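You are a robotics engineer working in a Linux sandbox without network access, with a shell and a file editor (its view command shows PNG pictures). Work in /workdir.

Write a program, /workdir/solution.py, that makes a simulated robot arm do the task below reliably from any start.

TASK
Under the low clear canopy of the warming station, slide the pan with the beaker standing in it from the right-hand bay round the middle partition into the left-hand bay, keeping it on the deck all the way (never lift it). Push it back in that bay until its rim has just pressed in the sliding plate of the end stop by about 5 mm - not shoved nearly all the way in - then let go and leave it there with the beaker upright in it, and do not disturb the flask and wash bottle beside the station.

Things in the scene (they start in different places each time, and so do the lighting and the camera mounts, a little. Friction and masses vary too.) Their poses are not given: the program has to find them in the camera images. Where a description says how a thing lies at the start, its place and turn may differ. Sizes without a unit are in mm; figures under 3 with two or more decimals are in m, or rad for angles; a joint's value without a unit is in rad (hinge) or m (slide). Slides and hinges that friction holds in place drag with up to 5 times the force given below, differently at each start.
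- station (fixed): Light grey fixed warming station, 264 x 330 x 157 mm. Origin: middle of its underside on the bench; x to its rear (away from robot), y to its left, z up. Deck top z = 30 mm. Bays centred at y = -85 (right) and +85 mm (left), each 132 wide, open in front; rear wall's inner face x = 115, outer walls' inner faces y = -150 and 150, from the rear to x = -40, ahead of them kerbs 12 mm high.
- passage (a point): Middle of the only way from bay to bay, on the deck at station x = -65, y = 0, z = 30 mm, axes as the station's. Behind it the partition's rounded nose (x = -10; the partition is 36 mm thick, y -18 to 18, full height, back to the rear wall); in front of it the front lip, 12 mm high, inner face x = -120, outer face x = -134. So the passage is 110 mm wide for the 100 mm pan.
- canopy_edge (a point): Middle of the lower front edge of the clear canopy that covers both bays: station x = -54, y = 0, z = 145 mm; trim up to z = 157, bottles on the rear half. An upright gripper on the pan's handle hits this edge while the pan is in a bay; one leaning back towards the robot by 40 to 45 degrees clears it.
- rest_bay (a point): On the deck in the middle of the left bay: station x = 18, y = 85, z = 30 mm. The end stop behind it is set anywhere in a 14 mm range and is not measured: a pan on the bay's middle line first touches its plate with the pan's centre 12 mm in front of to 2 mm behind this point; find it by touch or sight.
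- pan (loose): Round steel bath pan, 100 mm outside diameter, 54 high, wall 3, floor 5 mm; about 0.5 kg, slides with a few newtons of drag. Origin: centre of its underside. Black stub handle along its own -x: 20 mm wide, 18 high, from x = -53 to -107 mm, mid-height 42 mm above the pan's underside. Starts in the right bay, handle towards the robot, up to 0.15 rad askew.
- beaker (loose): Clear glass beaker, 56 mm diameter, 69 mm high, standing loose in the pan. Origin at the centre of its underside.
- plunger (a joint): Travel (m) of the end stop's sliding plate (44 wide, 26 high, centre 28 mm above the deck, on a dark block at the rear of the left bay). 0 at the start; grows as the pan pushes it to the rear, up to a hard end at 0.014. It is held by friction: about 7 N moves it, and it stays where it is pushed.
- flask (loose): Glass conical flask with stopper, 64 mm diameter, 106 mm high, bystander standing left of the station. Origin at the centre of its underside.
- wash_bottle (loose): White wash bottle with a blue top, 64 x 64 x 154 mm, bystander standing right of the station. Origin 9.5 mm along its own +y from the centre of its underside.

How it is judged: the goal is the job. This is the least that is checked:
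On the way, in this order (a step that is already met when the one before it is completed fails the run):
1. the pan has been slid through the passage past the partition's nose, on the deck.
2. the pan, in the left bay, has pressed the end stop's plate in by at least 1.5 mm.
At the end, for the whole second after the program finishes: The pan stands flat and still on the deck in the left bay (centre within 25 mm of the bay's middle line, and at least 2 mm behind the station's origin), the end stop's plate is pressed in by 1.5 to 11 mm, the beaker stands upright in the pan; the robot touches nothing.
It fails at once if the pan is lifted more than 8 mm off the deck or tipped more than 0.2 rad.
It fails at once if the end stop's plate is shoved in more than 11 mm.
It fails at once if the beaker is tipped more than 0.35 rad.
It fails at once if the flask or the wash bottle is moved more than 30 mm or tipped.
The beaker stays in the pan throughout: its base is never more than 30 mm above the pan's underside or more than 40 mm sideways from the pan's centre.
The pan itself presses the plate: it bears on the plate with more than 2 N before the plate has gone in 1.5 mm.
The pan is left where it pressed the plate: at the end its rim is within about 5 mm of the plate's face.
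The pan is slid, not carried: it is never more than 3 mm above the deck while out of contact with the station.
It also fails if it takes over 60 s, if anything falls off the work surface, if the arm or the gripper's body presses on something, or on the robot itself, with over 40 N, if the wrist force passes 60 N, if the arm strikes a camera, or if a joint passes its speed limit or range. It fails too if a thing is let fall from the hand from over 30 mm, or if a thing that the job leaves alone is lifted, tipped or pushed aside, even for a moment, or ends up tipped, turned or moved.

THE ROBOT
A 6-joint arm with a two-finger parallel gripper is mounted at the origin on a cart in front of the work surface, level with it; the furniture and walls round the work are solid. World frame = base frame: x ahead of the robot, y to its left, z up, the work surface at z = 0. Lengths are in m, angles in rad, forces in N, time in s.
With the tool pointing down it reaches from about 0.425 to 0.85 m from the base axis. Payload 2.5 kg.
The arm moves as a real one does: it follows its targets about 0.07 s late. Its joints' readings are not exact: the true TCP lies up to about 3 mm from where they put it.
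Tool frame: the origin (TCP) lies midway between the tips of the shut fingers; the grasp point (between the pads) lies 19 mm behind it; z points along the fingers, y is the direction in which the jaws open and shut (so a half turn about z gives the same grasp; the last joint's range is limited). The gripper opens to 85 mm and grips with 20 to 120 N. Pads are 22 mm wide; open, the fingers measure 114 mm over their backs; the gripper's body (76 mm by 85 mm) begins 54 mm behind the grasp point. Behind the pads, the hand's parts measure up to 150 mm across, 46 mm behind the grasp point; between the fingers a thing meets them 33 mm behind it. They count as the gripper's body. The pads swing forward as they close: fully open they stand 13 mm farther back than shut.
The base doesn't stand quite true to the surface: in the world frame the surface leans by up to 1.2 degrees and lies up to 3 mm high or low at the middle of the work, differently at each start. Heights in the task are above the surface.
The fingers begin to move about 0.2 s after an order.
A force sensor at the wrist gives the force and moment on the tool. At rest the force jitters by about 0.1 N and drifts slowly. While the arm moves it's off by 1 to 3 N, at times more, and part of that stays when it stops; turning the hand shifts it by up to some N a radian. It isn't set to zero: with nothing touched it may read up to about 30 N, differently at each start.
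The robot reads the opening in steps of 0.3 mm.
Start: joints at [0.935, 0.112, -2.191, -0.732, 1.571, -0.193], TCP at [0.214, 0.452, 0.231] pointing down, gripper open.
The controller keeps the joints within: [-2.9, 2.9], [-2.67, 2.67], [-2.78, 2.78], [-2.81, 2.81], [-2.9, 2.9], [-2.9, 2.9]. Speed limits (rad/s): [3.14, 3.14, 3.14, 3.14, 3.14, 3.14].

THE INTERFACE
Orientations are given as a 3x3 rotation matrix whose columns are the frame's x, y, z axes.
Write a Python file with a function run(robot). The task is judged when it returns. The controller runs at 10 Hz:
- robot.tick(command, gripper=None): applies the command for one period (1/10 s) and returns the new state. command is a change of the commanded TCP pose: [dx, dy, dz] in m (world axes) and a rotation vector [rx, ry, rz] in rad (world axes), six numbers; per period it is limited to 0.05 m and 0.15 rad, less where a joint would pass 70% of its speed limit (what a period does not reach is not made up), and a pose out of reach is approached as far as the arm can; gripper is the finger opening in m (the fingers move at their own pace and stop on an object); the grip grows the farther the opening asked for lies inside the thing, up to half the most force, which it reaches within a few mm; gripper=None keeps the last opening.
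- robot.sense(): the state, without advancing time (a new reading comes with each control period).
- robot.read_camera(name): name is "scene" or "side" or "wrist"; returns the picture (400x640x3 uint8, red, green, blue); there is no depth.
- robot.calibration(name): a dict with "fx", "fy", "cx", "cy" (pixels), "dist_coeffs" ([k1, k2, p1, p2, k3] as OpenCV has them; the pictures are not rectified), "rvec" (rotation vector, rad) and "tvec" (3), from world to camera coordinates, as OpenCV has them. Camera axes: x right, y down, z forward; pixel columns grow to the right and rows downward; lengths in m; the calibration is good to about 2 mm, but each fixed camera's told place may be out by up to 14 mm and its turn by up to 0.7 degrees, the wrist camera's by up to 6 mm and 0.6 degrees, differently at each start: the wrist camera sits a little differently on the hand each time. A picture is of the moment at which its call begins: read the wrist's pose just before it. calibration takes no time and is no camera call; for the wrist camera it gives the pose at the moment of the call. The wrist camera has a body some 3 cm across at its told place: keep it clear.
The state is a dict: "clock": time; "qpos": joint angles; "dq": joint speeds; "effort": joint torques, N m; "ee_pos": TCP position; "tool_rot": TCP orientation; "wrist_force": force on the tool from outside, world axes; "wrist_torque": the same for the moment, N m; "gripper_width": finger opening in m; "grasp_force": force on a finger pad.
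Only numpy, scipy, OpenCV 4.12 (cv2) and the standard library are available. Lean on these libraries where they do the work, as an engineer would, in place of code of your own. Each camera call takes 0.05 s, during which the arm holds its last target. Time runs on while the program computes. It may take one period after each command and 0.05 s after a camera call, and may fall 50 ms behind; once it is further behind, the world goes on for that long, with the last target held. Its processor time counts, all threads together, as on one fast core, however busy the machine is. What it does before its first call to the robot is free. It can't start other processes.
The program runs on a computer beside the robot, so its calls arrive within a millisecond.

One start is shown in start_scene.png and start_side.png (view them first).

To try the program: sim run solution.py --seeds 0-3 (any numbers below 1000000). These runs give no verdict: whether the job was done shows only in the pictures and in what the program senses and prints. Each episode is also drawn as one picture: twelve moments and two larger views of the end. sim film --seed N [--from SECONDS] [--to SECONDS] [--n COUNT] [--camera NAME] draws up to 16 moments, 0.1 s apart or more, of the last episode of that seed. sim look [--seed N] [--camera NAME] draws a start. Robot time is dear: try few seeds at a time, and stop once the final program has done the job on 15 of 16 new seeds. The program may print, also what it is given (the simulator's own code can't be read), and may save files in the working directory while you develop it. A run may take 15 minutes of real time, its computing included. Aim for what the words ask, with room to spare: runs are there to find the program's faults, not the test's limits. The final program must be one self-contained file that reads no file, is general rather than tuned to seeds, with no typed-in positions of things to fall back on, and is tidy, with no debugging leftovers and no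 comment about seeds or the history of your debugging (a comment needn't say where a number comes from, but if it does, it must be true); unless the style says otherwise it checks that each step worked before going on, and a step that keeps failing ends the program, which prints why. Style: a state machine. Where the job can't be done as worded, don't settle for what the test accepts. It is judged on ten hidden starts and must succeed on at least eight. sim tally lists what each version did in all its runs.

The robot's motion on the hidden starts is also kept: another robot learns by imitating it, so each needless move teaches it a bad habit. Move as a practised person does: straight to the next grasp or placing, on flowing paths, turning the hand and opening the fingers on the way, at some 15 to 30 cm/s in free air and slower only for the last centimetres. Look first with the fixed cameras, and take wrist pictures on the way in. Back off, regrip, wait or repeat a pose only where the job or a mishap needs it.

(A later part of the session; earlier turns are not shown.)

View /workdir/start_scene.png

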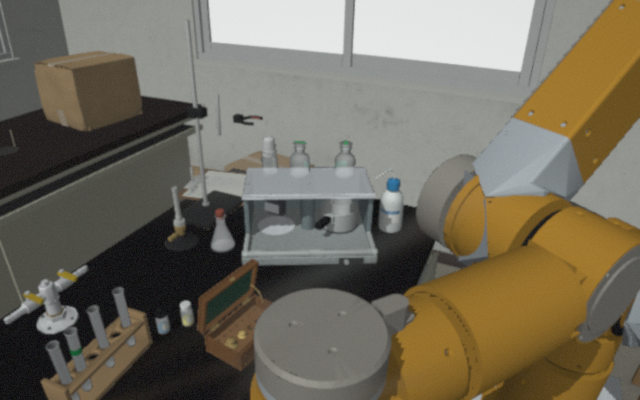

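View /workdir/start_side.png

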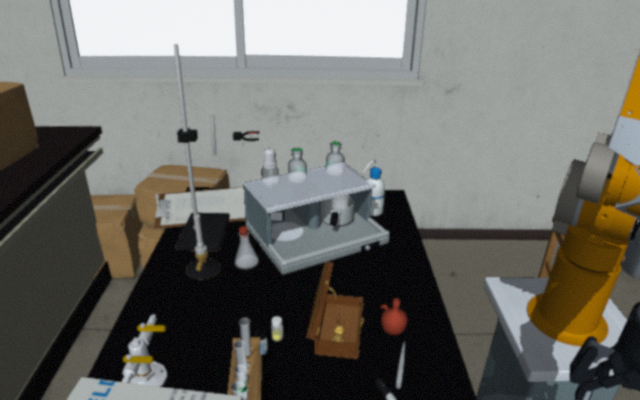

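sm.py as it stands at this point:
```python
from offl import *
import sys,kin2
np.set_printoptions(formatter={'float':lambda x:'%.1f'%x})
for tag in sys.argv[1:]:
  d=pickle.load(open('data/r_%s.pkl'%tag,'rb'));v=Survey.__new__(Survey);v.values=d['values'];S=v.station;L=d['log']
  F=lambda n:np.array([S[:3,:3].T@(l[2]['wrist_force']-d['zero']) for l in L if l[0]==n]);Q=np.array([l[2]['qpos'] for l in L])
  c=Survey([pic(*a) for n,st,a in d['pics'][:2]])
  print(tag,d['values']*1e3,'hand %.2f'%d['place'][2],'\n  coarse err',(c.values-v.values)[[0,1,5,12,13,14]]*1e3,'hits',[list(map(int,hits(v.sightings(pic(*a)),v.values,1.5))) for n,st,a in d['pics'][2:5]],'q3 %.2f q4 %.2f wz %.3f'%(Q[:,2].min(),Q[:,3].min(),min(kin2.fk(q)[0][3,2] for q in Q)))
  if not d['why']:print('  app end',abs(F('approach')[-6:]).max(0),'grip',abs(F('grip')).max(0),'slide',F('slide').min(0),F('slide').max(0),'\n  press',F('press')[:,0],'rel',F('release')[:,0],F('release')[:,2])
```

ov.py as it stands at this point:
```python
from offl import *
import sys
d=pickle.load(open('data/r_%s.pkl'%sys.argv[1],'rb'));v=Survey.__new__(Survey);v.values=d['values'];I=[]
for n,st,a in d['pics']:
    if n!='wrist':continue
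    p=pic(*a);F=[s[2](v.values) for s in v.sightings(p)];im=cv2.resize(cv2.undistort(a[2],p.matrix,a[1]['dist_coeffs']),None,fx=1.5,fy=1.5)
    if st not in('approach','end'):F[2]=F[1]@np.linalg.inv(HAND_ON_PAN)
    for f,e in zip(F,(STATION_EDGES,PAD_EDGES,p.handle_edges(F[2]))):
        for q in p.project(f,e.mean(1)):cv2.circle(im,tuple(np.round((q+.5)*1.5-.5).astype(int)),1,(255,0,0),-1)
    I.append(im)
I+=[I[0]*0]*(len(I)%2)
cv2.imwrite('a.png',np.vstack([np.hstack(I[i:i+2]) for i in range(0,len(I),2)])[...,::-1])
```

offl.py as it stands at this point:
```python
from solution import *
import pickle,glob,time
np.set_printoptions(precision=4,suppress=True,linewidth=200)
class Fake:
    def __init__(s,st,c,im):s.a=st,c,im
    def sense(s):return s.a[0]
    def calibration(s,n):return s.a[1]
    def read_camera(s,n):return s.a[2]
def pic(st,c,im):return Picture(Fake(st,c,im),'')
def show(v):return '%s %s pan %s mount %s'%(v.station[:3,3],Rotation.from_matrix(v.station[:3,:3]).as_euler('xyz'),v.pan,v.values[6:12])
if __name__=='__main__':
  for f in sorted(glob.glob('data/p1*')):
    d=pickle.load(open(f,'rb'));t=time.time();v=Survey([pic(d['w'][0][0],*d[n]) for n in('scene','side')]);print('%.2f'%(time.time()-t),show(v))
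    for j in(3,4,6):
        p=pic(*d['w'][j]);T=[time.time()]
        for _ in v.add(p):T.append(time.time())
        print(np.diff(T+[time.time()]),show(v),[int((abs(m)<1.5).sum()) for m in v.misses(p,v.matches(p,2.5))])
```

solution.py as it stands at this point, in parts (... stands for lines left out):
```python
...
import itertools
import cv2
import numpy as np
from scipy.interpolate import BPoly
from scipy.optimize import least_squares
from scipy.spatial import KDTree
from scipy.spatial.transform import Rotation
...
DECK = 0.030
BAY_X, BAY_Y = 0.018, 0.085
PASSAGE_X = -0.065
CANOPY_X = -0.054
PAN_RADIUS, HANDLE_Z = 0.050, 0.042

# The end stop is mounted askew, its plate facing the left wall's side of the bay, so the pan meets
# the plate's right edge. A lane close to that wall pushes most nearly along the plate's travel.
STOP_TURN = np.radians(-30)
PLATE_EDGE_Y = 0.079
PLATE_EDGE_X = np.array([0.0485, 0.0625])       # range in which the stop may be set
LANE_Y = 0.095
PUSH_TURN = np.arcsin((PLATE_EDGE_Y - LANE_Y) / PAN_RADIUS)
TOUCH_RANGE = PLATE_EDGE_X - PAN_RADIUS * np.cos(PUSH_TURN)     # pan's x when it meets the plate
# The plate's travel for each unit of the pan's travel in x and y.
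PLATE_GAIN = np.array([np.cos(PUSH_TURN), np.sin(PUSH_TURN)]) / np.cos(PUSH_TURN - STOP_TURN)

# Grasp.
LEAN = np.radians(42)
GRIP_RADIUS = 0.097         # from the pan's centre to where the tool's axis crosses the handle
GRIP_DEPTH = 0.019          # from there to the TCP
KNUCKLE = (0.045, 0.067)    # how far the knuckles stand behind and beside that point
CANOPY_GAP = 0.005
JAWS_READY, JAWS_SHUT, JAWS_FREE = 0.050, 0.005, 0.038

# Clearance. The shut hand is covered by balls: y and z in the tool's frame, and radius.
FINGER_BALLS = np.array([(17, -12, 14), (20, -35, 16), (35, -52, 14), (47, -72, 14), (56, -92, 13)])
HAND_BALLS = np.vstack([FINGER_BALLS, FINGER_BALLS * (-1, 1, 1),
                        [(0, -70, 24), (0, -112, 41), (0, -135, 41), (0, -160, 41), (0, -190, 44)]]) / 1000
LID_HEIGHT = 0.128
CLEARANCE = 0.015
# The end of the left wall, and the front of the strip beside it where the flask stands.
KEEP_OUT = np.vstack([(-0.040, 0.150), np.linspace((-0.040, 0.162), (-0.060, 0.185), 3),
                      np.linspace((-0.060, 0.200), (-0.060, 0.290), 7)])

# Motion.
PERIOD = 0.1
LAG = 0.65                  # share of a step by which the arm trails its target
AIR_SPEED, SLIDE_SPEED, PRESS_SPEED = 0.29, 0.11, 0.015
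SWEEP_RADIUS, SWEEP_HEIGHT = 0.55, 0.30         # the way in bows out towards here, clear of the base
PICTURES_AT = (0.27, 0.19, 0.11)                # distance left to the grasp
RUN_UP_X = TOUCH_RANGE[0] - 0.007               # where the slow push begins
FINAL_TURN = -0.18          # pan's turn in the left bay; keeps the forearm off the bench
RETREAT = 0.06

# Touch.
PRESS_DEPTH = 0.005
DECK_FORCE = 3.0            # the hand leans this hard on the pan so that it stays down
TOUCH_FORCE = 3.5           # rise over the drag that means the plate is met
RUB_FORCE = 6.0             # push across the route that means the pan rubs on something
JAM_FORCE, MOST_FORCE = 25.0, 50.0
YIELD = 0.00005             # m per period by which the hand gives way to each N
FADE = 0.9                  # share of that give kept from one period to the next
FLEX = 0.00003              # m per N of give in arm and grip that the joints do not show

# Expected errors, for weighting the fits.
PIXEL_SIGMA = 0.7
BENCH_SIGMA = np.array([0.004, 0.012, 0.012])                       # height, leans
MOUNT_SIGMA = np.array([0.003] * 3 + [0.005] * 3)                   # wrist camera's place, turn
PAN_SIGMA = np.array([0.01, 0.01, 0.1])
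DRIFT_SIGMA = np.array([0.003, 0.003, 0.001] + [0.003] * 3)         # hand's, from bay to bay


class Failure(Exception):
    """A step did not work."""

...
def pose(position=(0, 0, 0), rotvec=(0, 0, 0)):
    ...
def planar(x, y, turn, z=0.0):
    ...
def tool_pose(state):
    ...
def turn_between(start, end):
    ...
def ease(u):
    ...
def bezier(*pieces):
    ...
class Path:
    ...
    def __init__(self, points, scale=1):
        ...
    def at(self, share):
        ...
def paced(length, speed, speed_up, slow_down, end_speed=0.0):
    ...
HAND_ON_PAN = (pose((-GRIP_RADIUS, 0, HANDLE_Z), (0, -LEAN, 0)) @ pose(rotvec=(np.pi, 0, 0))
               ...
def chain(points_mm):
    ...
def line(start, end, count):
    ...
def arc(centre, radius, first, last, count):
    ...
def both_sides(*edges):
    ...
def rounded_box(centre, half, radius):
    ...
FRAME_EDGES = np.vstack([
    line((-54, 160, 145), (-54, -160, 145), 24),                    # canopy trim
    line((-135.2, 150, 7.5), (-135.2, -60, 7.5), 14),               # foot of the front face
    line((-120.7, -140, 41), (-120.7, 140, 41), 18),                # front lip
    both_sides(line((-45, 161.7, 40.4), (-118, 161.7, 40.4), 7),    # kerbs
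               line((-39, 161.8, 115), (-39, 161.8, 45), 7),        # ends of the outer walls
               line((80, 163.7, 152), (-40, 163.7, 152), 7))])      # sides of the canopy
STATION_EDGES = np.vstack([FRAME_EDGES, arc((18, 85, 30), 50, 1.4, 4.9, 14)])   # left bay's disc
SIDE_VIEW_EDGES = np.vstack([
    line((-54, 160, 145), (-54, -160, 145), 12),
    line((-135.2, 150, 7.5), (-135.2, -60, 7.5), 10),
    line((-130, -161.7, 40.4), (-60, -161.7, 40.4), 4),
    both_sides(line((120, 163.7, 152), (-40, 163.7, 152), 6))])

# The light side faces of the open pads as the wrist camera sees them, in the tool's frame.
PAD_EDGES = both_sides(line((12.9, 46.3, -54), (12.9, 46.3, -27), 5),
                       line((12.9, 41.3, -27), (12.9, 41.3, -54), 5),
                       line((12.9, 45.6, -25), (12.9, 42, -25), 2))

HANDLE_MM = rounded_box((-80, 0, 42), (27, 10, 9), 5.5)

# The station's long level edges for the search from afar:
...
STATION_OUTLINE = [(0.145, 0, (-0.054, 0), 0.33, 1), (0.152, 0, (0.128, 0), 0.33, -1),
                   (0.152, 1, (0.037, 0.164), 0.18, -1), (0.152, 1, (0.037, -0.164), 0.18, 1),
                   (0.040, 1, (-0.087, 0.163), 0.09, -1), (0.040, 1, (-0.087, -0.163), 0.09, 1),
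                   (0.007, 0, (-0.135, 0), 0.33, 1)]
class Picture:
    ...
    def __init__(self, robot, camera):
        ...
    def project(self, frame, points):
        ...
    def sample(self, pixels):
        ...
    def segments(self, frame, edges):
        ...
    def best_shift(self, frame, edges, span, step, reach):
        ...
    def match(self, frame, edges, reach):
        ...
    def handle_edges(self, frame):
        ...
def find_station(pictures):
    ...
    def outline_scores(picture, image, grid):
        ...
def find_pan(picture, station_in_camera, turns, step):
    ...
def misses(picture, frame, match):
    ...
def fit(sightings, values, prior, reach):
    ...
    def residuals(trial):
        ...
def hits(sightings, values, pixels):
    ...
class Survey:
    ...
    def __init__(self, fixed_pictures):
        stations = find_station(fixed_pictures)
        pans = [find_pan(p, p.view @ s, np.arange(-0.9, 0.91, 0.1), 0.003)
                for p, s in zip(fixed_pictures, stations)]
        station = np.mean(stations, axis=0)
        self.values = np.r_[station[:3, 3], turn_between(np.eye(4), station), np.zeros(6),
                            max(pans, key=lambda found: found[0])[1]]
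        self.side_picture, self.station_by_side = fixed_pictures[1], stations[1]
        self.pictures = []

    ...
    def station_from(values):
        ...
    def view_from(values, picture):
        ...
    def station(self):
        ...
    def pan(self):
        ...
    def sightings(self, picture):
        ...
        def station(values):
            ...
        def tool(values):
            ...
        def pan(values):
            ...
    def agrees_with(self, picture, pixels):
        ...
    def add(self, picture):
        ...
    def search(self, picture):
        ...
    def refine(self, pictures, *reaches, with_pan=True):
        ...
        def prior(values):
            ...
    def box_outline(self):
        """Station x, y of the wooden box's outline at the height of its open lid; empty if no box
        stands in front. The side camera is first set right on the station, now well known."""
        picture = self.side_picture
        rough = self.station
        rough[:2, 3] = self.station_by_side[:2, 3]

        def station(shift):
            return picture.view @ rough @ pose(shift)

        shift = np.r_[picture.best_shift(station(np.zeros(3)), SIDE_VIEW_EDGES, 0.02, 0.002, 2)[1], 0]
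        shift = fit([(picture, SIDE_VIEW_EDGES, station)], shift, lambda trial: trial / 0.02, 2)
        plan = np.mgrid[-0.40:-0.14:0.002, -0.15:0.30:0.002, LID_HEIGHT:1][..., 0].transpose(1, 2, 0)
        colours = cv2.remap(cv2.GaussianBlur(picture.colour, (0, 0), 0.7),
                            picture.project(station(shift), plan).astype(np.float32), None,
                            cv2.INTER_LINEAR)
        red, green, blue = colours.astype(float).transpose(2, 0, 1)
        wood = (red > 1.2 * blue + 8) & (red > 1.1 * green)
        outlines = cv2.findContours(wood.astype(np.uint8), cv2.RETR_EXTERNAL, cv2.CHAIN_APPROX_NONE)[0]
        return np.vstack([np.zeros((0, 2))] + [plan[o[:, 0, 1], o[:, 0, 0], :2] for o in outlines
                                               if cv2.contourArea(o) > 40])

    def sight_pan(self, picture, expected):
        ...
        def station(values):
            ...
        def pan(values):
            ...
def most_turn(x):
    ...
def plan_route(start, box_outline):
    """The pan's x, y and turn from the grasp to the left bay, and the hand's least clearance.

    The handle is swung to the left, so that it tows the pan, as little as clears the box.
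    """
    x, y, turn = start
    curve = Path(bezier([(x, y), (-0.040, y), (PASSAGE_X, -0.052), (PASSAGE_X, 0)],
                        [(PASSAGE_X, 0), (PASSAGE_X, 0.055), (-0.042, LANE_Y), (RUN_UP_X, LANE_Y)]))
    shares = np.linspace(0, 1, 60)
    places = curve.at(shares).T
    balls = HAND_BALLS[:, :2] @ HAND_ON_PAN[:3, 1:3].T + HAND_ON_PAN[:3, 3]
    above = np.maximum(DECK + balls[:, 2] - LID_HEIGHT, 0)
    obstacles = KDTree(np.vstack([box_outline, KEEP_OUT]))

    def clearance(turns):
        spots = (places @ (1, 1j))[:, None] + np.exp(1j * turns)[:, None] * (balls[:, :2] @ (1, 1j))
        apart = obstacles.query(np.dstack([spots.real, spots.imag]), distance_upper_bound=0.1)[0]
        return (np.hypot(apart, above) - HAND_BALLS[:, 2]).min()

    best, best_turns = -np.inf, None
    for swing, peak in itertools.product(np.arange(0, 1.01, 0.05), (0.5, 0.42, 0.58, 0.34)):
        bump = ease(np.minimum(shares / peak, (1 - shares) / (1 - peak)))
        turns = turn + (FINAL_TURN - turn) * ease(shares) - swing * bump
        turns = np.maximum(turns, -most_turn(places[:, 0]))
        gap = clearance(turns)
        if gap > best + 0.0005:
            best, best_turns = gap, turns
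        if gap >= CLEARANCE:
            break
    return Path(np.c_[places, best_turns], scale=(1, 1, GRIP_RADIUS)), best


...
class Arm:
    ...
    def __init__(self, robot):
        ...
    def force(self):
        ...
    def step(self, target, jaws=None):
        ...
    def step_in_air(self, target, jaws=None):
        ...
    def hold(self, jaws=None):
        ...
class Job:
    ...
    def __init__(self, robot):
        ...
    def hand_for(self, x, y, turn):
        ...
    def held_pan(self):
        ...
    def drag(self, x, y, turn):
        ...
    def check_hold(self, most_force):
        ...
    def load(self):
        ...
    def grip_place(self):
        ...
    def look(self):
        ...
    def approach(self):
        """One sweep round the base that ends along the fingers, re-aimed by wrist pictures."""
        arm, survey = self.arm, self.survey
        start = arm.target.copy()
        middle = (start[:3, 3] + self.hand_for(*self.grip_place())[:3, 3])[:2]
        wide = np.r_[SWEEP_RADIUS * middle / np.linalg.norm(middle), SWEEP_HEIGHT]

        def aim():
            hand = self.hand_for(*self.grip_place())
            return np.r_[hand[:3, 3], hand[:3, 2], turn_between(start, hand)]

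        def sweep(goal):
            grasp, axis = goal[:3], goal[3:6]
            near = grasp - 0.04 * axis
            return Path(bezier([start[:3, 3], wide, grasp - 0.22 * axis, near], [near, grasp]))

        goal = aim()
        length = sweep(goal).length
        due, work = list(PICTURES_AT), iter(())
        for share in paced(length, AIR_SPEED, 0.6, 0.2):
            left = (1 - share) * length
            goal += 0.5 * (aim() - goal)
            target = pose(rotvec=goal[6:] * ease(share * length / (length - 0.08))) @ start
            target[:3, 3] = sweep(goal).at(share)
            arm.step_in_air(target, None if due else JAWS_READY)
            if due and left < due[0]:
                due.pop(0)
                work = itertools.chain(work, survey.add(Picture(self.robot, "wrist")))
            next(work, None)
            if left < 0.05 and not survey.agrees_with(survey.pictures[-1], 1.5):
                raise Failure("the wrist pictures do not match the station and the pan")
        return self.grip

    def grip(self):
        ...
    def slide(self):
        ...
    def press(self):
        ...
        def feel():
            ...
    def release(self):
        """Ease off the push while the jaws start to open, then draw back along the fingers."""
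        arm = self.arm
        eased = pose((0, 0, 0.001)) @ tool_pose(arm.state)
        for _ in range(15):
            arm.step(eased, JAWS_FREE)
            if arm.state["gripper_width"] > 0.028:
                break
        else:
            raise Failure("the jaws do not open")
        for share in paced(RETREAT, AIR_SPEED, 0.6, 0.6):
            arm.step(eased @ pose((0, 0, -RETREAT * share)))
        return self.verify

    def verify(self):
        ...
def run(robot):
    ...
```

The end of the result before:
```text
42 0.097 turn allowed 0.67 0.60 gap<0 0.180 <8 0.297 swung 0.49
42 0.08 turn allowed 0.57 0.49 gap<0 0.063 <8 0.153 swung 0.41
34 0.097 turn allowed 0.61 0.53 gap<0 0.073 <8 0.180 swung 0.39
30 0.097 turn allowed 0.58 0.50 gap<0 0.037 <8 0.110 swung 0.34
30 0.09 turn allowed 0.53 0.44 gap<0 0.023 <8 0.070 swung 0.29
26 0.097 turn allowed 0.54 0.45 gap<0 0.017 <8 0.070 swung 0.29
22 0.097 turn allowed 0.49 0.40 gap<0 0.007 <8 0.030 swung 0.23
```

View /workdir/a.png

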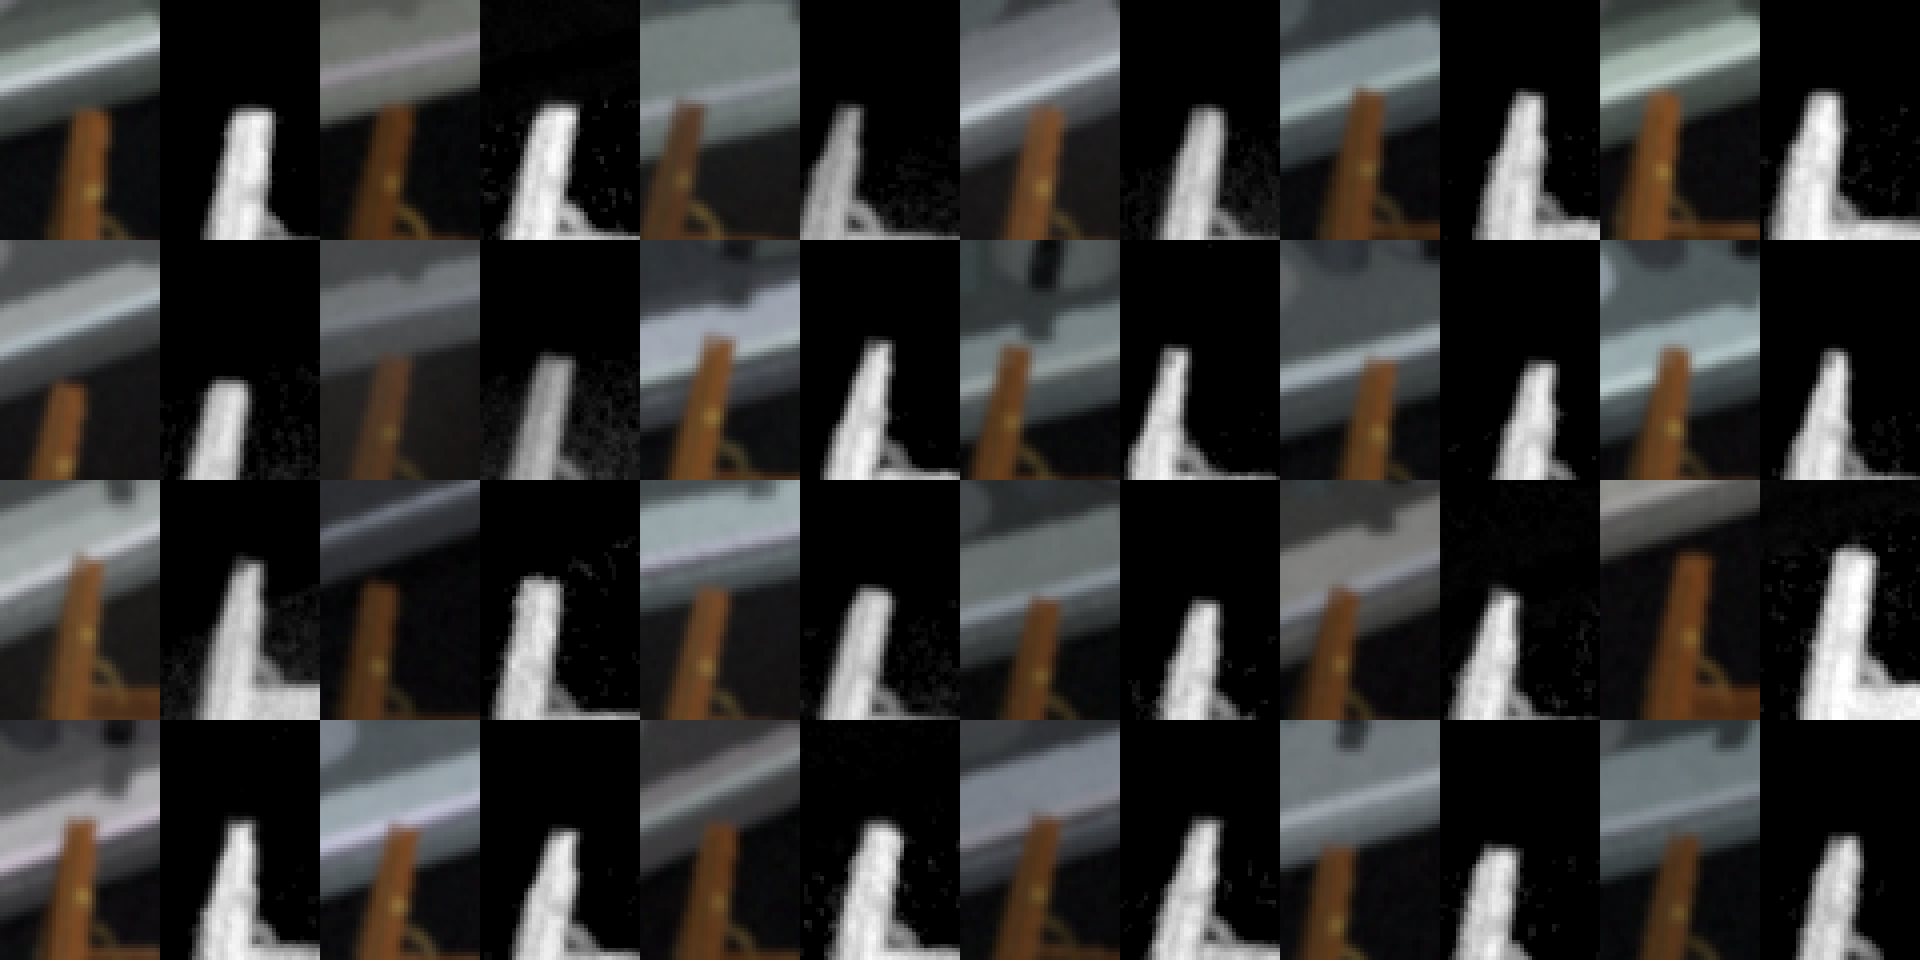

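```bash
cd /workdir; python3 - <<'E'
s=open('solution.py').read()
def rep(a,b):
    global s
    assert s.count(a)==1,a
    s=s.replace(a,b)
def between(a,b,new): rep(s[s.index(a):s.index(b)],new)
between("# Grasp.\n","# Clearance.",'''# Grasp. Held by the very end of the handle, the hand clears the canopy with little lean, and so
# needs little room in front of the station.
LEAN = np.radians(28)
GRIP_RADIUS = 0.097         # from the pan's centre to where the tool's axis crosses the handle
GRIP_DEPTH = 0.016          # from there to the TCP
KNUCKLE = (0.028, 0.067)    # how far the knuckles stand behind and beside that point
CANOPY_GAP = 0.006
GLIDE = np.radians(42) - LEAN
WAY_IN = np.array([np.sin(GLIDE), 0, np.cos(GLIDE)])    # last stretch, in the tool's frame
JAWS_READY, JAWS_SHUT, JAWS_FREE = 0.045, 0.005, 0.038

''')
rep("(0.27, 0.19, 0.11)","(0.24, 0.17, 0.10)")
between("        rough = self.station\n","        plan = np.mgrid",'''
        def station(shift):
            return picture.view @ self.station @ planar(*shift, 0)

        shift = picture.best_shift(station((0, 0)), SIDE_VIEW_EDGES, 0.06, 0.002, 1.5)[1]
''')
rep("wood = (red > 1.2 * blue + 8) & (red > 1.1 * green)","wood = (red > 1.3 * blue + 5) & (red > 1.2 * green)")
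rep("self.side_picture, self.station_by_side = fixed_pictures[1], stations[1]","self.side_picture = fixed_pictures[1]")
between("SIDE_VIEW_EDGES = ","\n# The light side",'''SIDE_VIEW_EDGES = np.vstack([
    line((-54, 160, 145), (-54, -160, 145), 12),                    # canopy trim
    line((128, -160, 152), (128, 160, 152), 12),                    # back of the canopy
    both_sides(line((120, 163.7, 152), (-40, 163.7, 152), 6)),      # sides of the canopy
    line((-135.2, 150, 7.5), (-135.2, -60, 7.5), 10),               # foot of the front face
    line((100, 165, 7.5), (-130, 165, 7.5), 8),                     # foot of the left face
    line((-130, -161.7, 40.4), (-60, -161.7, 40.4), 4)])            # right kerb
''')
rep('''        if gap > best + 0.0005:
            best, best_turns = gap, turns
''','''        trials.append((gap - SWING_COST * swing, gap, turns))
''')
rep("    best, best_turns = -np.inf, None\n","    trials = []\n")
rep("    return Path(np.c_[places, best_turns], scale=(1, 1, GRIP_RADIUS)), best","    _, gap, turns = max(trials, key=lambda trial: trial[0])\n    return Path(np.c_[places, turns], scale=(1, 1, GRIP_RADIUS)), gap")
rep("CLEARANCE = 0.015\n","CLEARANCE = 0.016\nSWING_COST = 0.004          # clearance that a radian of swing must gain to be worth making\n")
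rep("hand[:3, 2], turn_between","hand[:3, :3] @ WAY_IN, turn_between")
rep("            arm.step_in_air(target, None if due else JAWS_READY)","""            askew = abs(self.grip_place()[2] - survey.pan[2])
            arm.step_in_air(target, None if due else min(JAWS_READY + 2 * GRIP_RADIUS * askew, 0.085))""")
rep("that ends along the fingers,","and down to the handle,")
rep("pose((0, 0, -RETREAT * share))","pose(-RETREAT * share * WAY_IN)")
rep("draw back along the fingers","draw back")
open('solution.py','w').write(s)
E
sed -i '/^for f in sorted(glob.glob(.data\/s_/,$d' t2.py; OMP_NUM_THREADS=1 python3 t2.py
sed -i "s/if DENSE and .*:s.read_camera/if s.name=='grip' and st['grasp_force']>45 or s.name=='slide' and abs(s.job.held_pan()[1])<.0055:s.read_camera/" harness.txt
mkdir -p old; cp data/r_* old/; cat solution.py harness.txt > dev.py; sim run dev.py --seeds 0,14,19 | tee out.txt; T=$(grep -o 'tag.*' out.txt | cut -c5-); python3 sm.py $T; python3 ov.py 0.3550
```

View /workdir/a.png

```text
0.3542 [ 0.587  -0.3408  0.0022  0.0161  0.0036 -1.1807  0.011  -0.0823 -0.6471] [90 89 64] [0.13 0.11 0.05 0.07] [ 0.5568  0.5738 -0.0539]
0.3550 [ 0.5576 -0.3396  0.0054  0.0109  0.0023 -1.2041  0.016  -0.0768 -0.6822] [91 88 59] [0.11 0.1  0.04 0.06] [ 0.5552  0.5704 -0.0534]
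0.3644 [ 0.5365 -0.3266 -0.0007  0.0223 -0.0103 -1.0727  0.0196 -0.0919 -0.5296] [73 72 49] [0.11 0.1  0.04 0.06] [ 0.5461  0.5603 -0.0237]
0.3713 [ 0.5399 -0.3959  0.0034  0.0093 -0.0237 -1.0841  0.0186 -0.0858 -0.6063] [88 77 53] [0.1  0.09 0.04 0.06] [ 0.5481  0.5687 -0.0488]
0.3761 [ 0.5551 -0.3078  0.0041  0.027  -0.005  -1.1901  0.0148 -0.0923 -0.4695] [81 81 59] [0.11 0.1  0.05 0.06] [ 0.5542  0.5686 -0.0466]
0.3907 [ 0.5491 -0.397   0.0025  0.015   0.0065 -1.1246  0.0197 -0.0936 -0.502 ] [83 75 51] [0.11 0.11 0.04 0.06] [ 0.5476  0.5672 -0.0527]
0.3941 [ 0.5711 -0.3529  0.0017 -0.0096  0.0015 -0.9813  0.0161 -0.0934 -0.5251] [88 79 57] [0.11 0.1  0.04 0.06] [ 0.5596  0.5768 -0.0457]
seed 0: ran (12.88 s, 0.33 s of it while the program computed)
  peaks (forces smoothed over 0.04 s; joint_speed as a share of its limit): {'wrist_N': 20.52, 'joint_speed': 0.32}
  printed:
    Route planned: the hand clears the box and the wall by 40 mm.
    Plate pressed in 4.9 mm with 15 N.
    Done: pan seen at station x = 20.3, y = 99.1 mm, 2.8 mm from where the joints put it.
    tag 0.3550
seed 14: ran (12.42 s, 0.38 s of it while the program computed)
  peaks (forces smoothed over 0.04 s; joint_speed as a share of its limit): {'wrist_N': 13.58, 'joint_speed': 0.34}
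  printed:
    Route planned: the hand clears the box and the wall by 27 mm.
    Plate pressed in 5.6 mm with 10 N.
    Done: pan seen at station x = 16.3, y = 95.0 mm, 2.0 mm from where the joints put it.
    tag 0.3859
seed 19: ran (12.29 s, 0.39 s of it while the program computed)
  peaks (forces smoothed over 0.04 s; joint_speed as a share of its limit): {'wrist_N': 21.25, 'joint_speed': 0.35}
  printed:
    Route planned: the hand clears the box and the wall by 17 mm.
    Plate pressed in 5.3 mm with 15 N.
    Done: pan seen at station x = 12.7, y = 99.1 mm, 2.4 mm from where the joints put it.
    tag 0.3613
seed 0 drawn, picture: /workdir/pics/film_39_0.png
seed 14 drawn, picture: /workdir/pics/film_39_14.png
seed 19 drawn, picture: /workdir/pics/film_39_19.png
3 run
0.3550 [557.0 -339.5 5.6 7.3 3.6 -1204.3 2.9 1.1 -0.4 -12.1 -2.3 -2.0 16.2 -77.2 -682.9] hand -0.51 
  coarse err [-9.2 10.2 4.3 5.6 -3.3 -17.1] hits [[64, 24, 27], [78, 24, 36], [63, 21, 35]] q3 -2.39 q4 -1.73 wz 0.210
  app end [1.1 0.7 0.5] grip [2.9 1.1 2.1] slide [-2.0 -2.3 0.9] [3.0 1.7 6.1] 
  press [-1.6 -1.7 -1.9 -1.6 -1.7 -1.8 -1.6 -1.6 -1.6 -1.7 -1.7 -1.7 -4.6 -11.1 -16.0 -16.5 -17.2 -17.1 -17.1 -16.0] rel [-12.5 -2.6 -0.0 0.6 1.0 0.9 0.9 0.3 -0.8 -0.3] [9.5 6.4 -0.7 0.3 -0.7 -0.2 -0.3 -0.1 0.1 0.7]
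0.3859 [565.1 -315.0 2.8 8.4 -18.9 -1001.1 2.3 0.8 0.1 -8.5 0.2 2.9 14.8 -83.6 -667.6] hand -0.52 
  coarse err [4.9 17.6 1.1 1.3 -3.7 -32.4] hits [[69, 24, 31], [74, 24, 36], [59, 21, 36]] q3 -2.43 q4 -2.05 wz 0.185
  app end [0.4 1.3 1.2] grip [1.1 0.9 2.4] slide [-2.2 -4.1 0.1] [2.1 0.5 5.9] 
  press [-1.2 -1.3 -1.0 -1.1 -1.1 -1.0 -1.2 -1.5 -1.4 -1.1 -10.7 -11.1 -11.2 -11.6 -11.3 -10.5] rel [-9.9 -6.6 0.7 0.0 0.7 1.1 0.7 -0.1 -0.2 0.0] [6.5 6.4 -0.5 -0.4 -1.3 -0.7 0.1 1.3 0.2 0.7]
0.3613 [591.0 -267.4 4.8 6.0 -6.4 -1201.4 -2.6 -0.3 0.6 -7.6 6.7 8.7 11.5 -78.8 -547.9] hand -0.55 
  coarse err [-1.2 12.3 1.4 8.2 3.1 47.9] hits [[52, 24, 28], [58, 24, 30], [52, 21, 33]] q3 -2.32 q4 -1.48 wz 0.220
  app end [0.6 0.7 1.3] grip [3.2 1.8 0.7] slide [-2.0 -3.3 0.6] [3.3 0.0 8.8] 
  press [-2.0 -2.1 -1.7 -1.6 -1.6 -1.8 -2.2 -8.4 -14.0 -16.3 -17.1 -17.1 -17.4 -17.3 -16.6] rel [-12.7 -5.8 0.3 0.2 0.6 0.9 1.0 -0.0 -0.5 -0.3] [9.3 7.5 -1.3 -0.3 -0.9 -1.0 -1.0 0.5 0.4 0.2]
```

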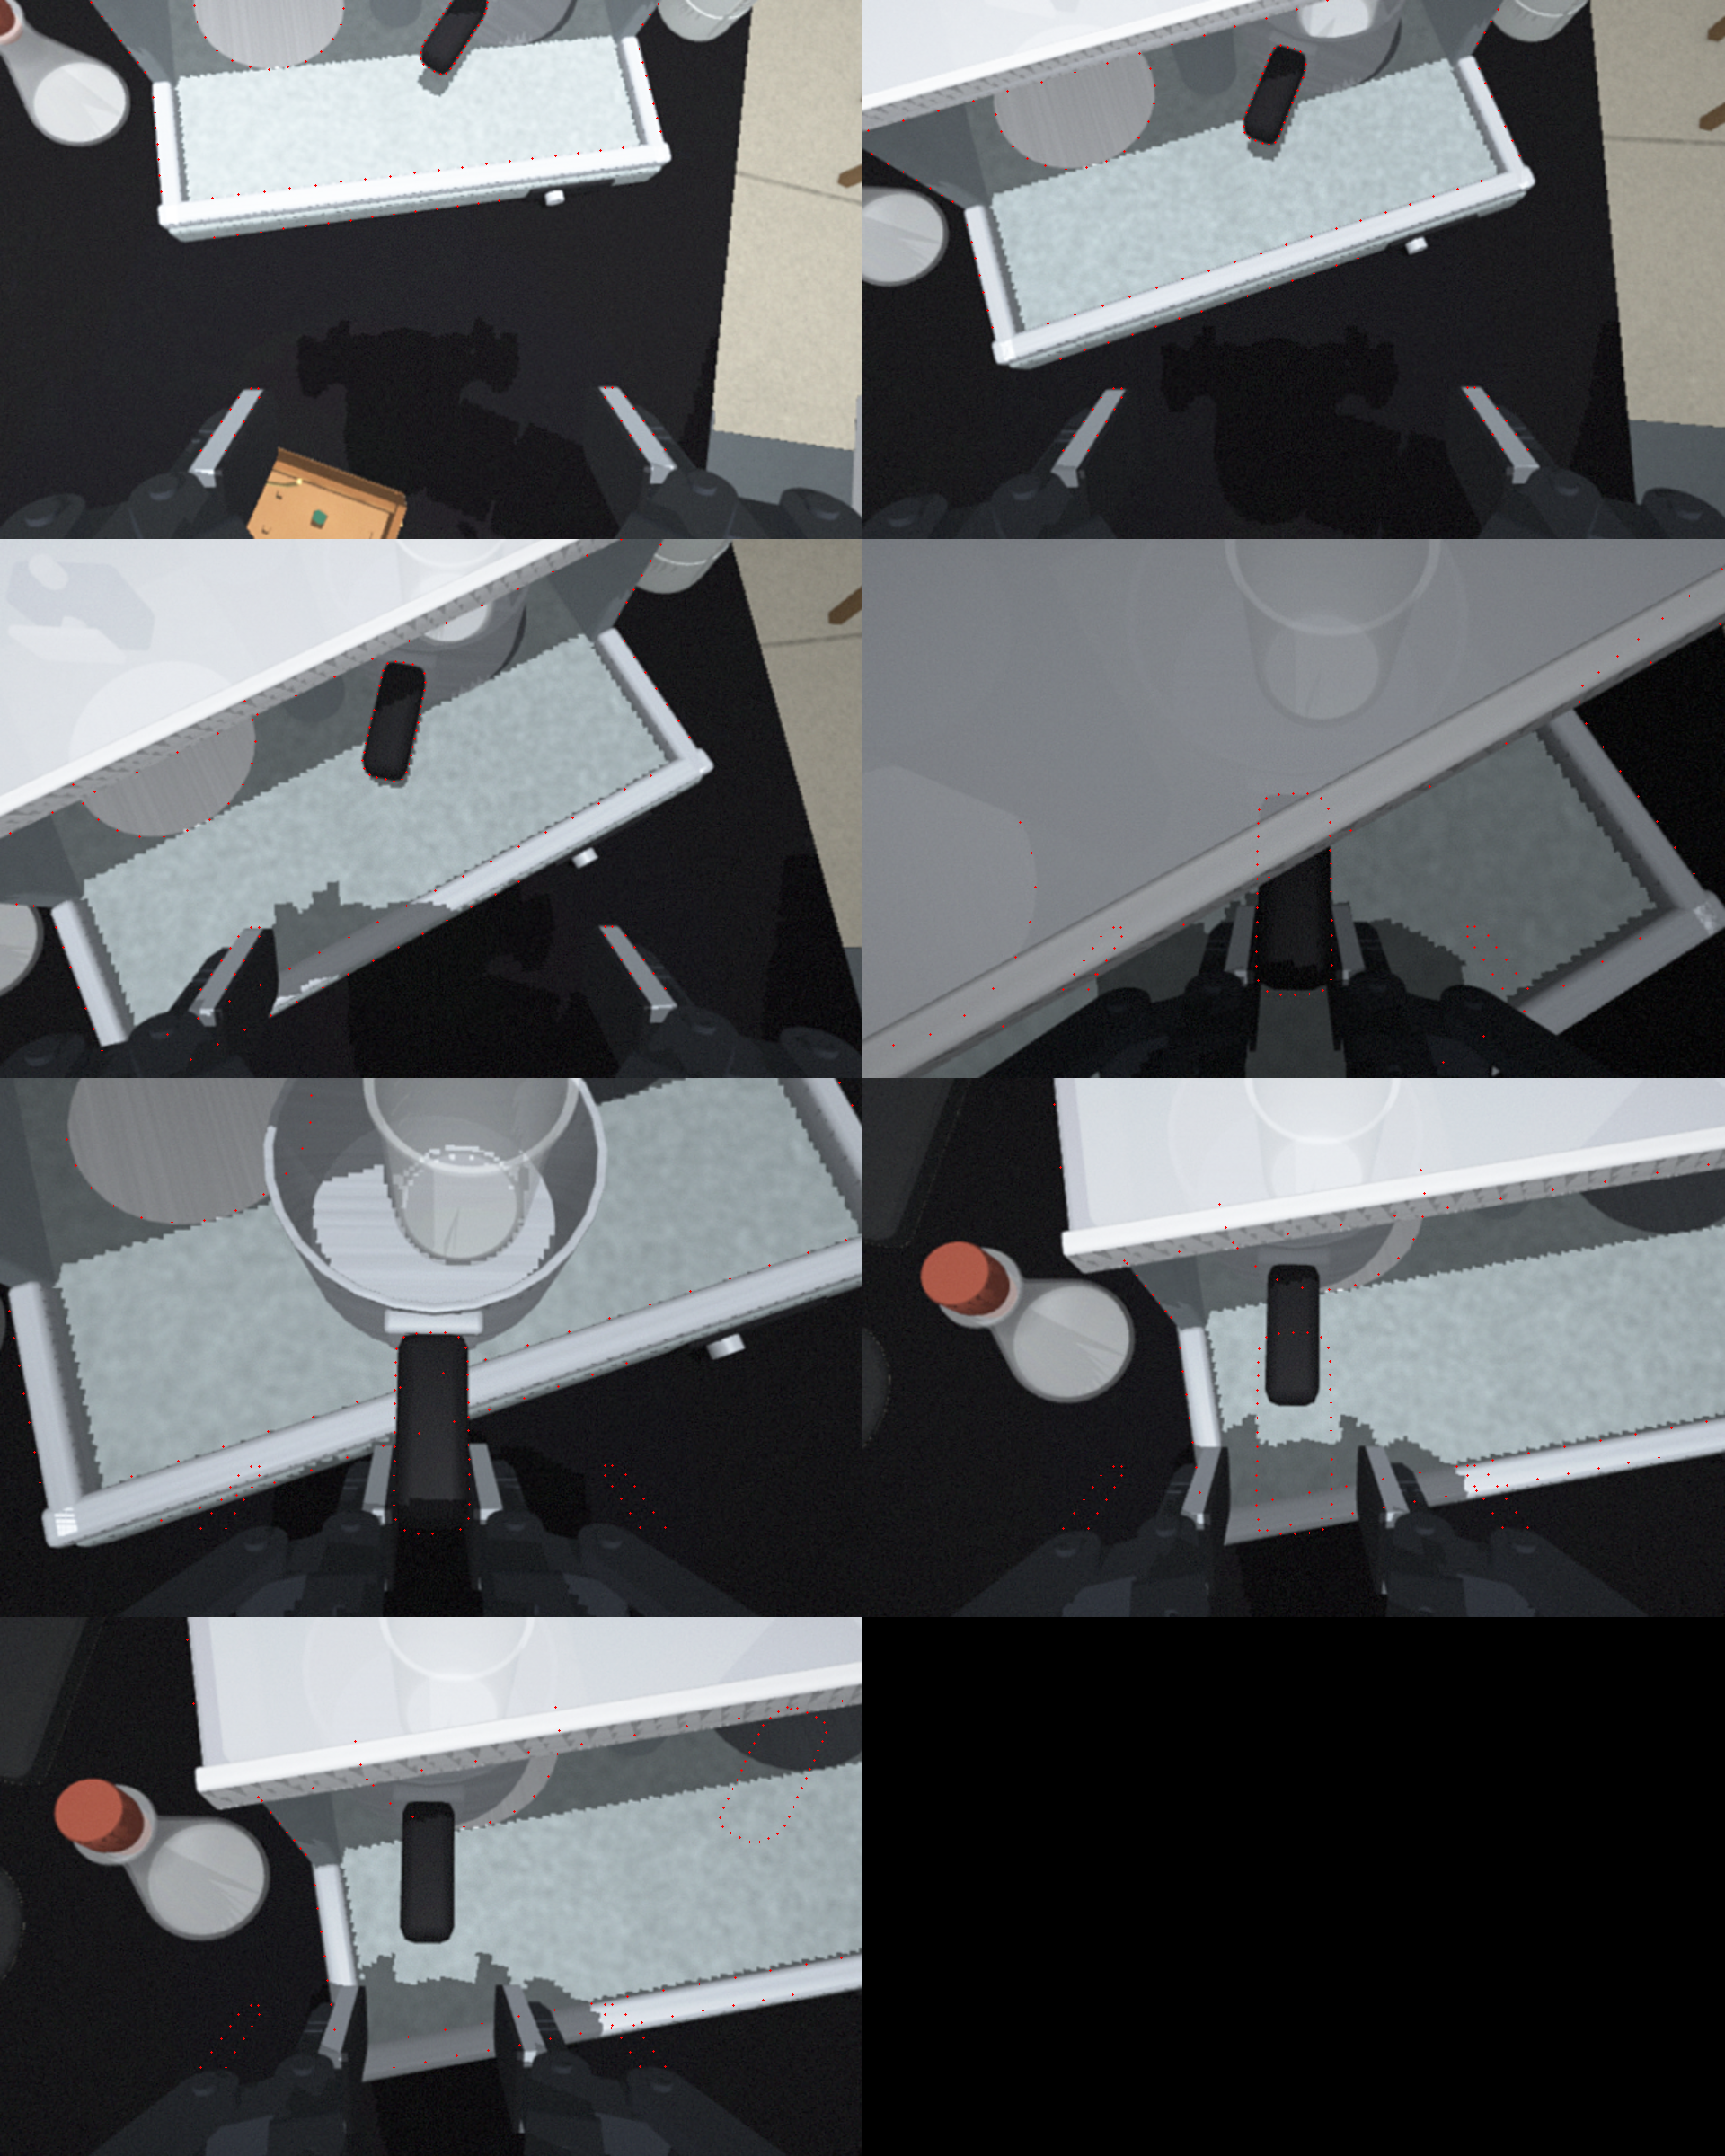

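```bash
cd /workdir; cat > t4.py <<'E'
from offl import *
I=[]
for f in sorted(glob.glob('data/r_*')):
    d=pickle.load(open(f,'rb'));v=Survey.__new__(Survey);v.values=d['values'];p=v.side_picture=pic(*d['pics'][1][2])
    sc,sh=p.best_shift(p.view@v.station,SIDE_VIEW_EDGES,.06,.002,1.5);F=p.view@v.station@planar(*sh,0);B=v.box_outline();W=B@v.station[:2,:2].T+v.station[:2,3]+v.station[:2,2]*.128;print(f,sc,sh,W[:,1].min())
    im=cv2.resize(p.colour[140:370,210:420],None,fx=3,fy=3,interpolation=cv2.INTER_CUBIC)
    for q in p.project(F,np.vstack([SIDE_VIEW_EDGES.mean(1),np.c_[B,0*B[:,0]+.128][::5]])):cv2.circle(im,tuple(((q-[210,140])*3+1).round().astype(int)),1,(0,255,0),-1)
    cv2.putText(im,f[7:13],(5,20),0,.7,(255,255,0));I.append(im)
cv2.imwrite('a.png',np.vstack([np.hstack(I[i:i+3]) for i in(0,3)])[...,::-1])
E
python3 t4.py
```

View /workdir/a.png

```text
data/r_0.3542.pkl 0.57540196 [-0.032  0.024] -0.053938999729204774
data/r_0.3550.pkl 0.6103304 [-0.034  0.01 ] -0.052131610439002815
data/r_0.3613.pkl 0.66552347 [-0.01   0.018] -0.04783770402752735
data/r_0.3644.pkl 0.5402966 [ 0.022 -0.006] -0.023720754145047627
data/r_0.3713.pkl 0.59222734 [0.01 0.01] -0.0488069614794163
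data/r_0.3761.pkl 0.6442519 [-0.028  0.01 ] -0.046603892050376045
data/r_0.3859.pkl 0.598735 [0.    0.016] -0.04223494888022595
data/r_0.3907.pkl 0.5236925 [ 0.006 -0.008] -0.06908593083142842
data/r_0.3941.pkl 0.57730925 [-0.006 -0.004] -0.04566105144770379
```

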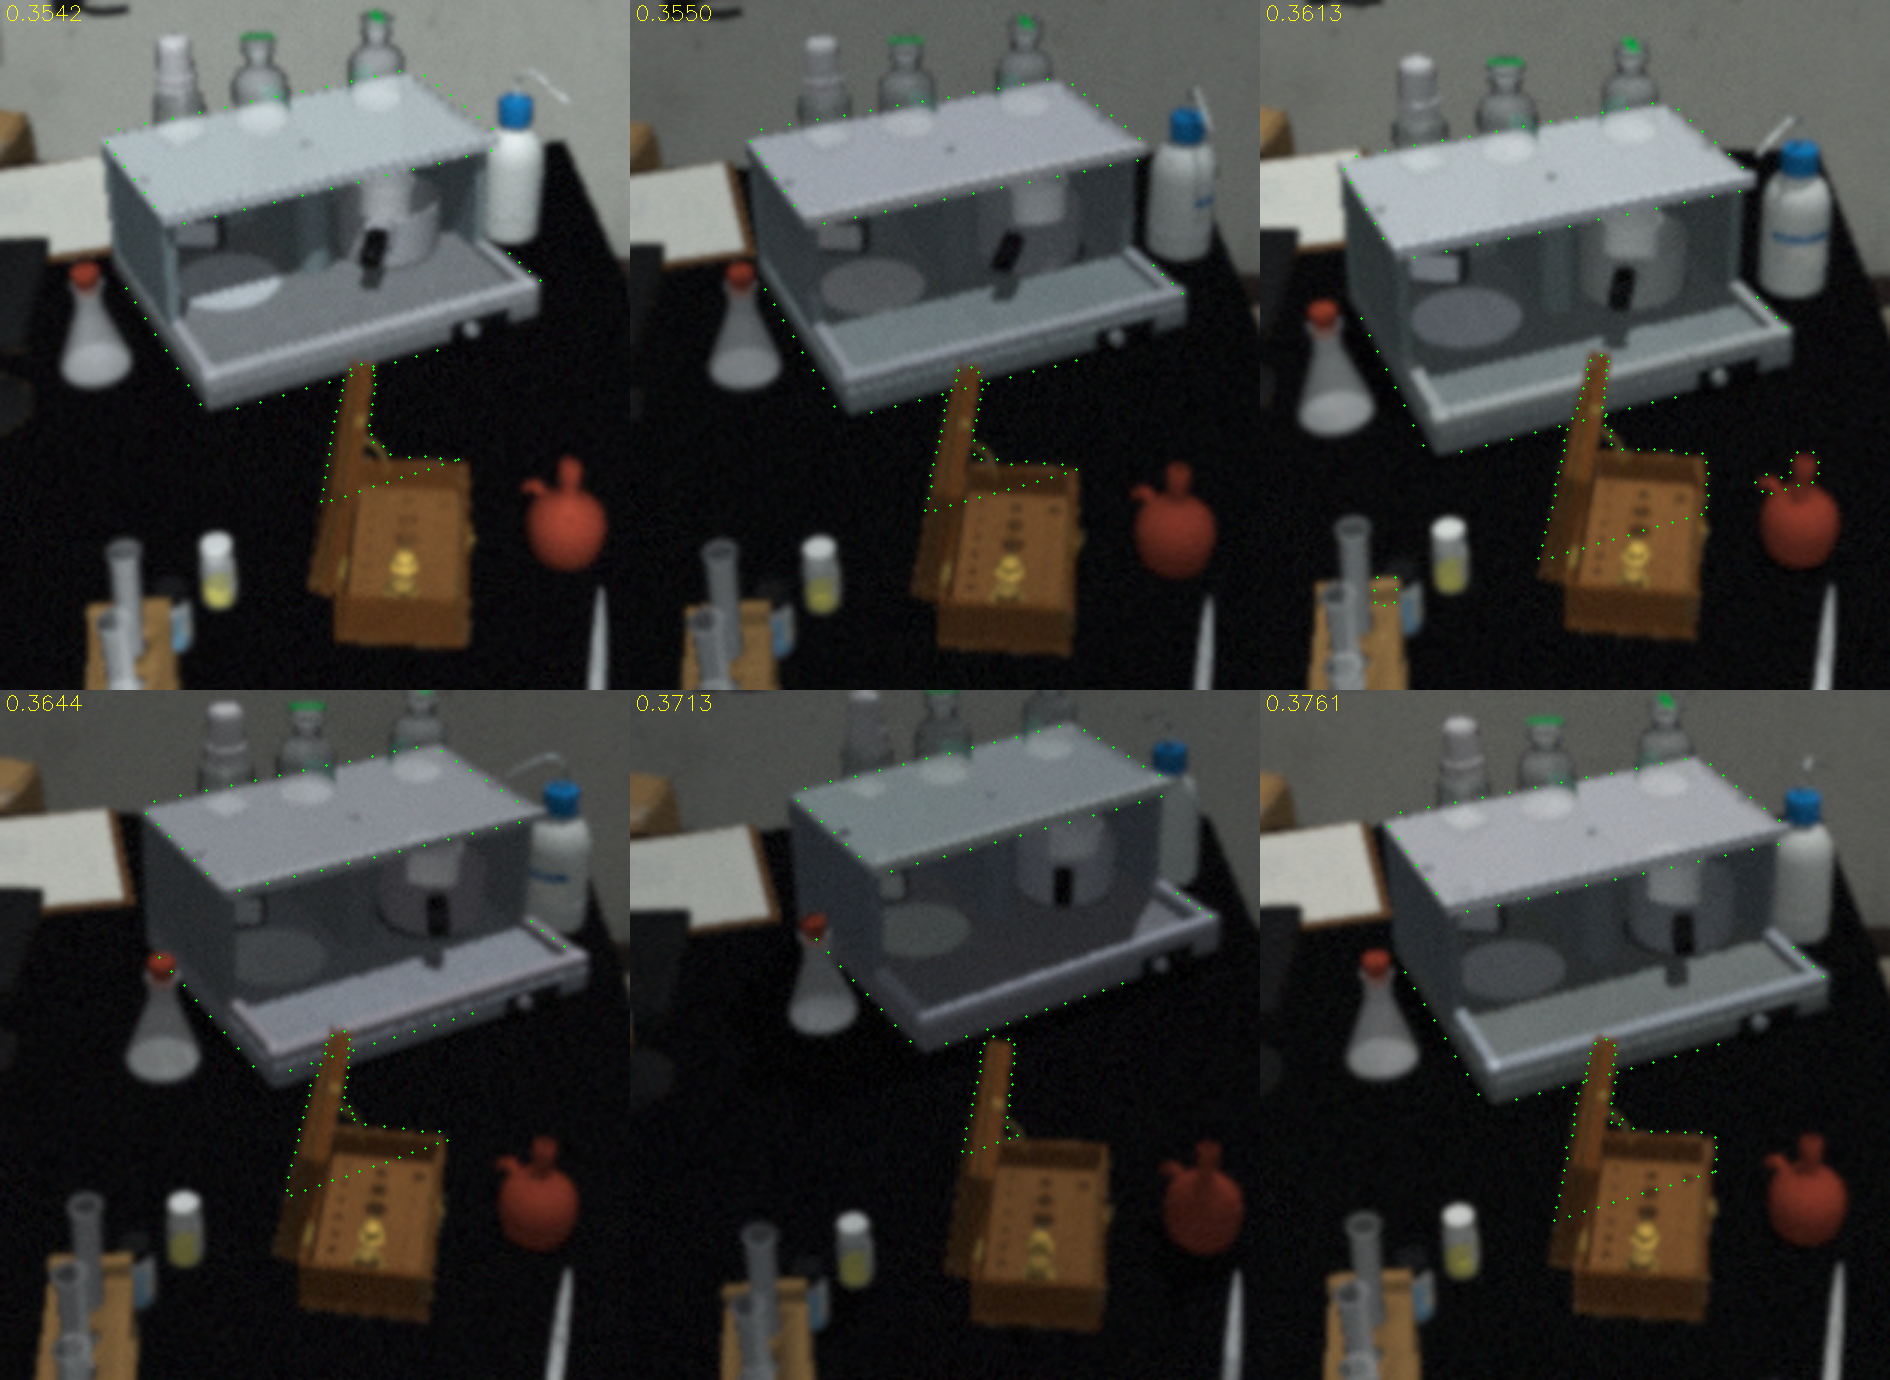

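```bash
cd /workdir; python3 - <<'E'
s=open('solution.py').read()
def rep(a,b):
    global s
    assert s.count(a)==1,a
    s=s.replace(a,b)
def between(a,b,new): rep(s[s.index(a):s.index(b)],new)
between("        def station(shift):","        red, green, blue",'''        def station(error):
            return pose(error[:3], error[3:]) @ picture.view @ self.station

        told = station(np.zeros(6))
        edges = SIDE_VIEW_EDGES @ told[:3, :3].T + told[:3, 3]
        right, down = picture.best_shift(np.eye(4), edges, 0.035, 0.001, 2)[1] / told[2, 3]
        error = np.array([0, 0, 0, -down, right, 0])
        for reach in (4, 3, 2):
            error = fit([(picture, SIDE_VIEW_EDGES, station)], error, lambda e: e / SIDE_SIGMA, reach)
        x, y = np.mgrid[-0.40:-0.14:0.002, -0.15:0.30:0.002]
        plan = np.dstack([x, y, np.full_like(x, LID_HEIGHT)])
        pixels = picture.project(station(error), plan).astype(np.float32)
        colours = cv2.remap(cv2.GaussianBlur(picture.colour, (0, 0), 0.7), pixels, None, cv2.INTER_LINEAR)
''')
rep("PAN_SIGMA = np.array([0.01, 0.01, 0.1])","SIDE_SIGMA = np.array([0.006] * 3 + [0.006] * 3)                    # side camera's place, turn\nPAN_SIGMA = np.array([0.01, 0.01, 0.1])                             # change in one round of fitting")
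rep("red > 1.3 * blue + 5","red > 1.3 * blue + 10")
rep("(0.24, 0.17, 0.10)","(0.20, 0.14, 0.09)")
rep("LANE_Y = 0.095","LANE_Y = 0.093")
rep("if left < 0.05 and","if left < 0.045 and")
open('solution.py','w').write(s)
E
cat > t5.py <<'E'
from offl import *
for f in sorted(glob.glob('data/r_*')):
    d=pickle.load(open(f,'rb'));v=Survey([pic(*a) for n,st,a in d['pics'][:2]])
    for n,st,a in d['pics'][2:5]:list(v.add(pic(*a)))
    t=time.time();B=v.box_outline();t=time.time()-t;W=B@v.station[:2,:2].T+v.station[:2,3];k=W[:,1]<W[:,1].min()+.008;print(f,np.array([W[k,0].min(),W[k,0].max(),W[:,1].min(),t]))
E
OMP_NUM_THREADS=1 python3 t5.py
```

```text
data/r_0.3542.pkl [ 0.5576  0.5747 -0.0395  0.052 ]
data/r_0.3550.pkl [ 0.5579  0.5724 -0.0399  0.0327]
data/r_0.3613.pkl [ 0.5586  0.5712 -0.0431  0.0304]
data/r_0.3644.pkl [ 0.5586  0.572  -0.0376  0.0487]
data/r_0.3713.pkl [ 0.5559  0.5747 -0.0491  0.0281]
data/r_0.3761.pkl [ 0.5583  0.5717 -0.0378  0.0308]
data/r_0.3859.pkl [ 0.5575  0.5702 -0.0399  0.0368]
data/r_0.3907.pkl [ 0.5525  0.5731 -0.0502  0.0303]
data/r_0.3941.pkl [ 0.559   0.5745 -0.0434  0.0341]
```

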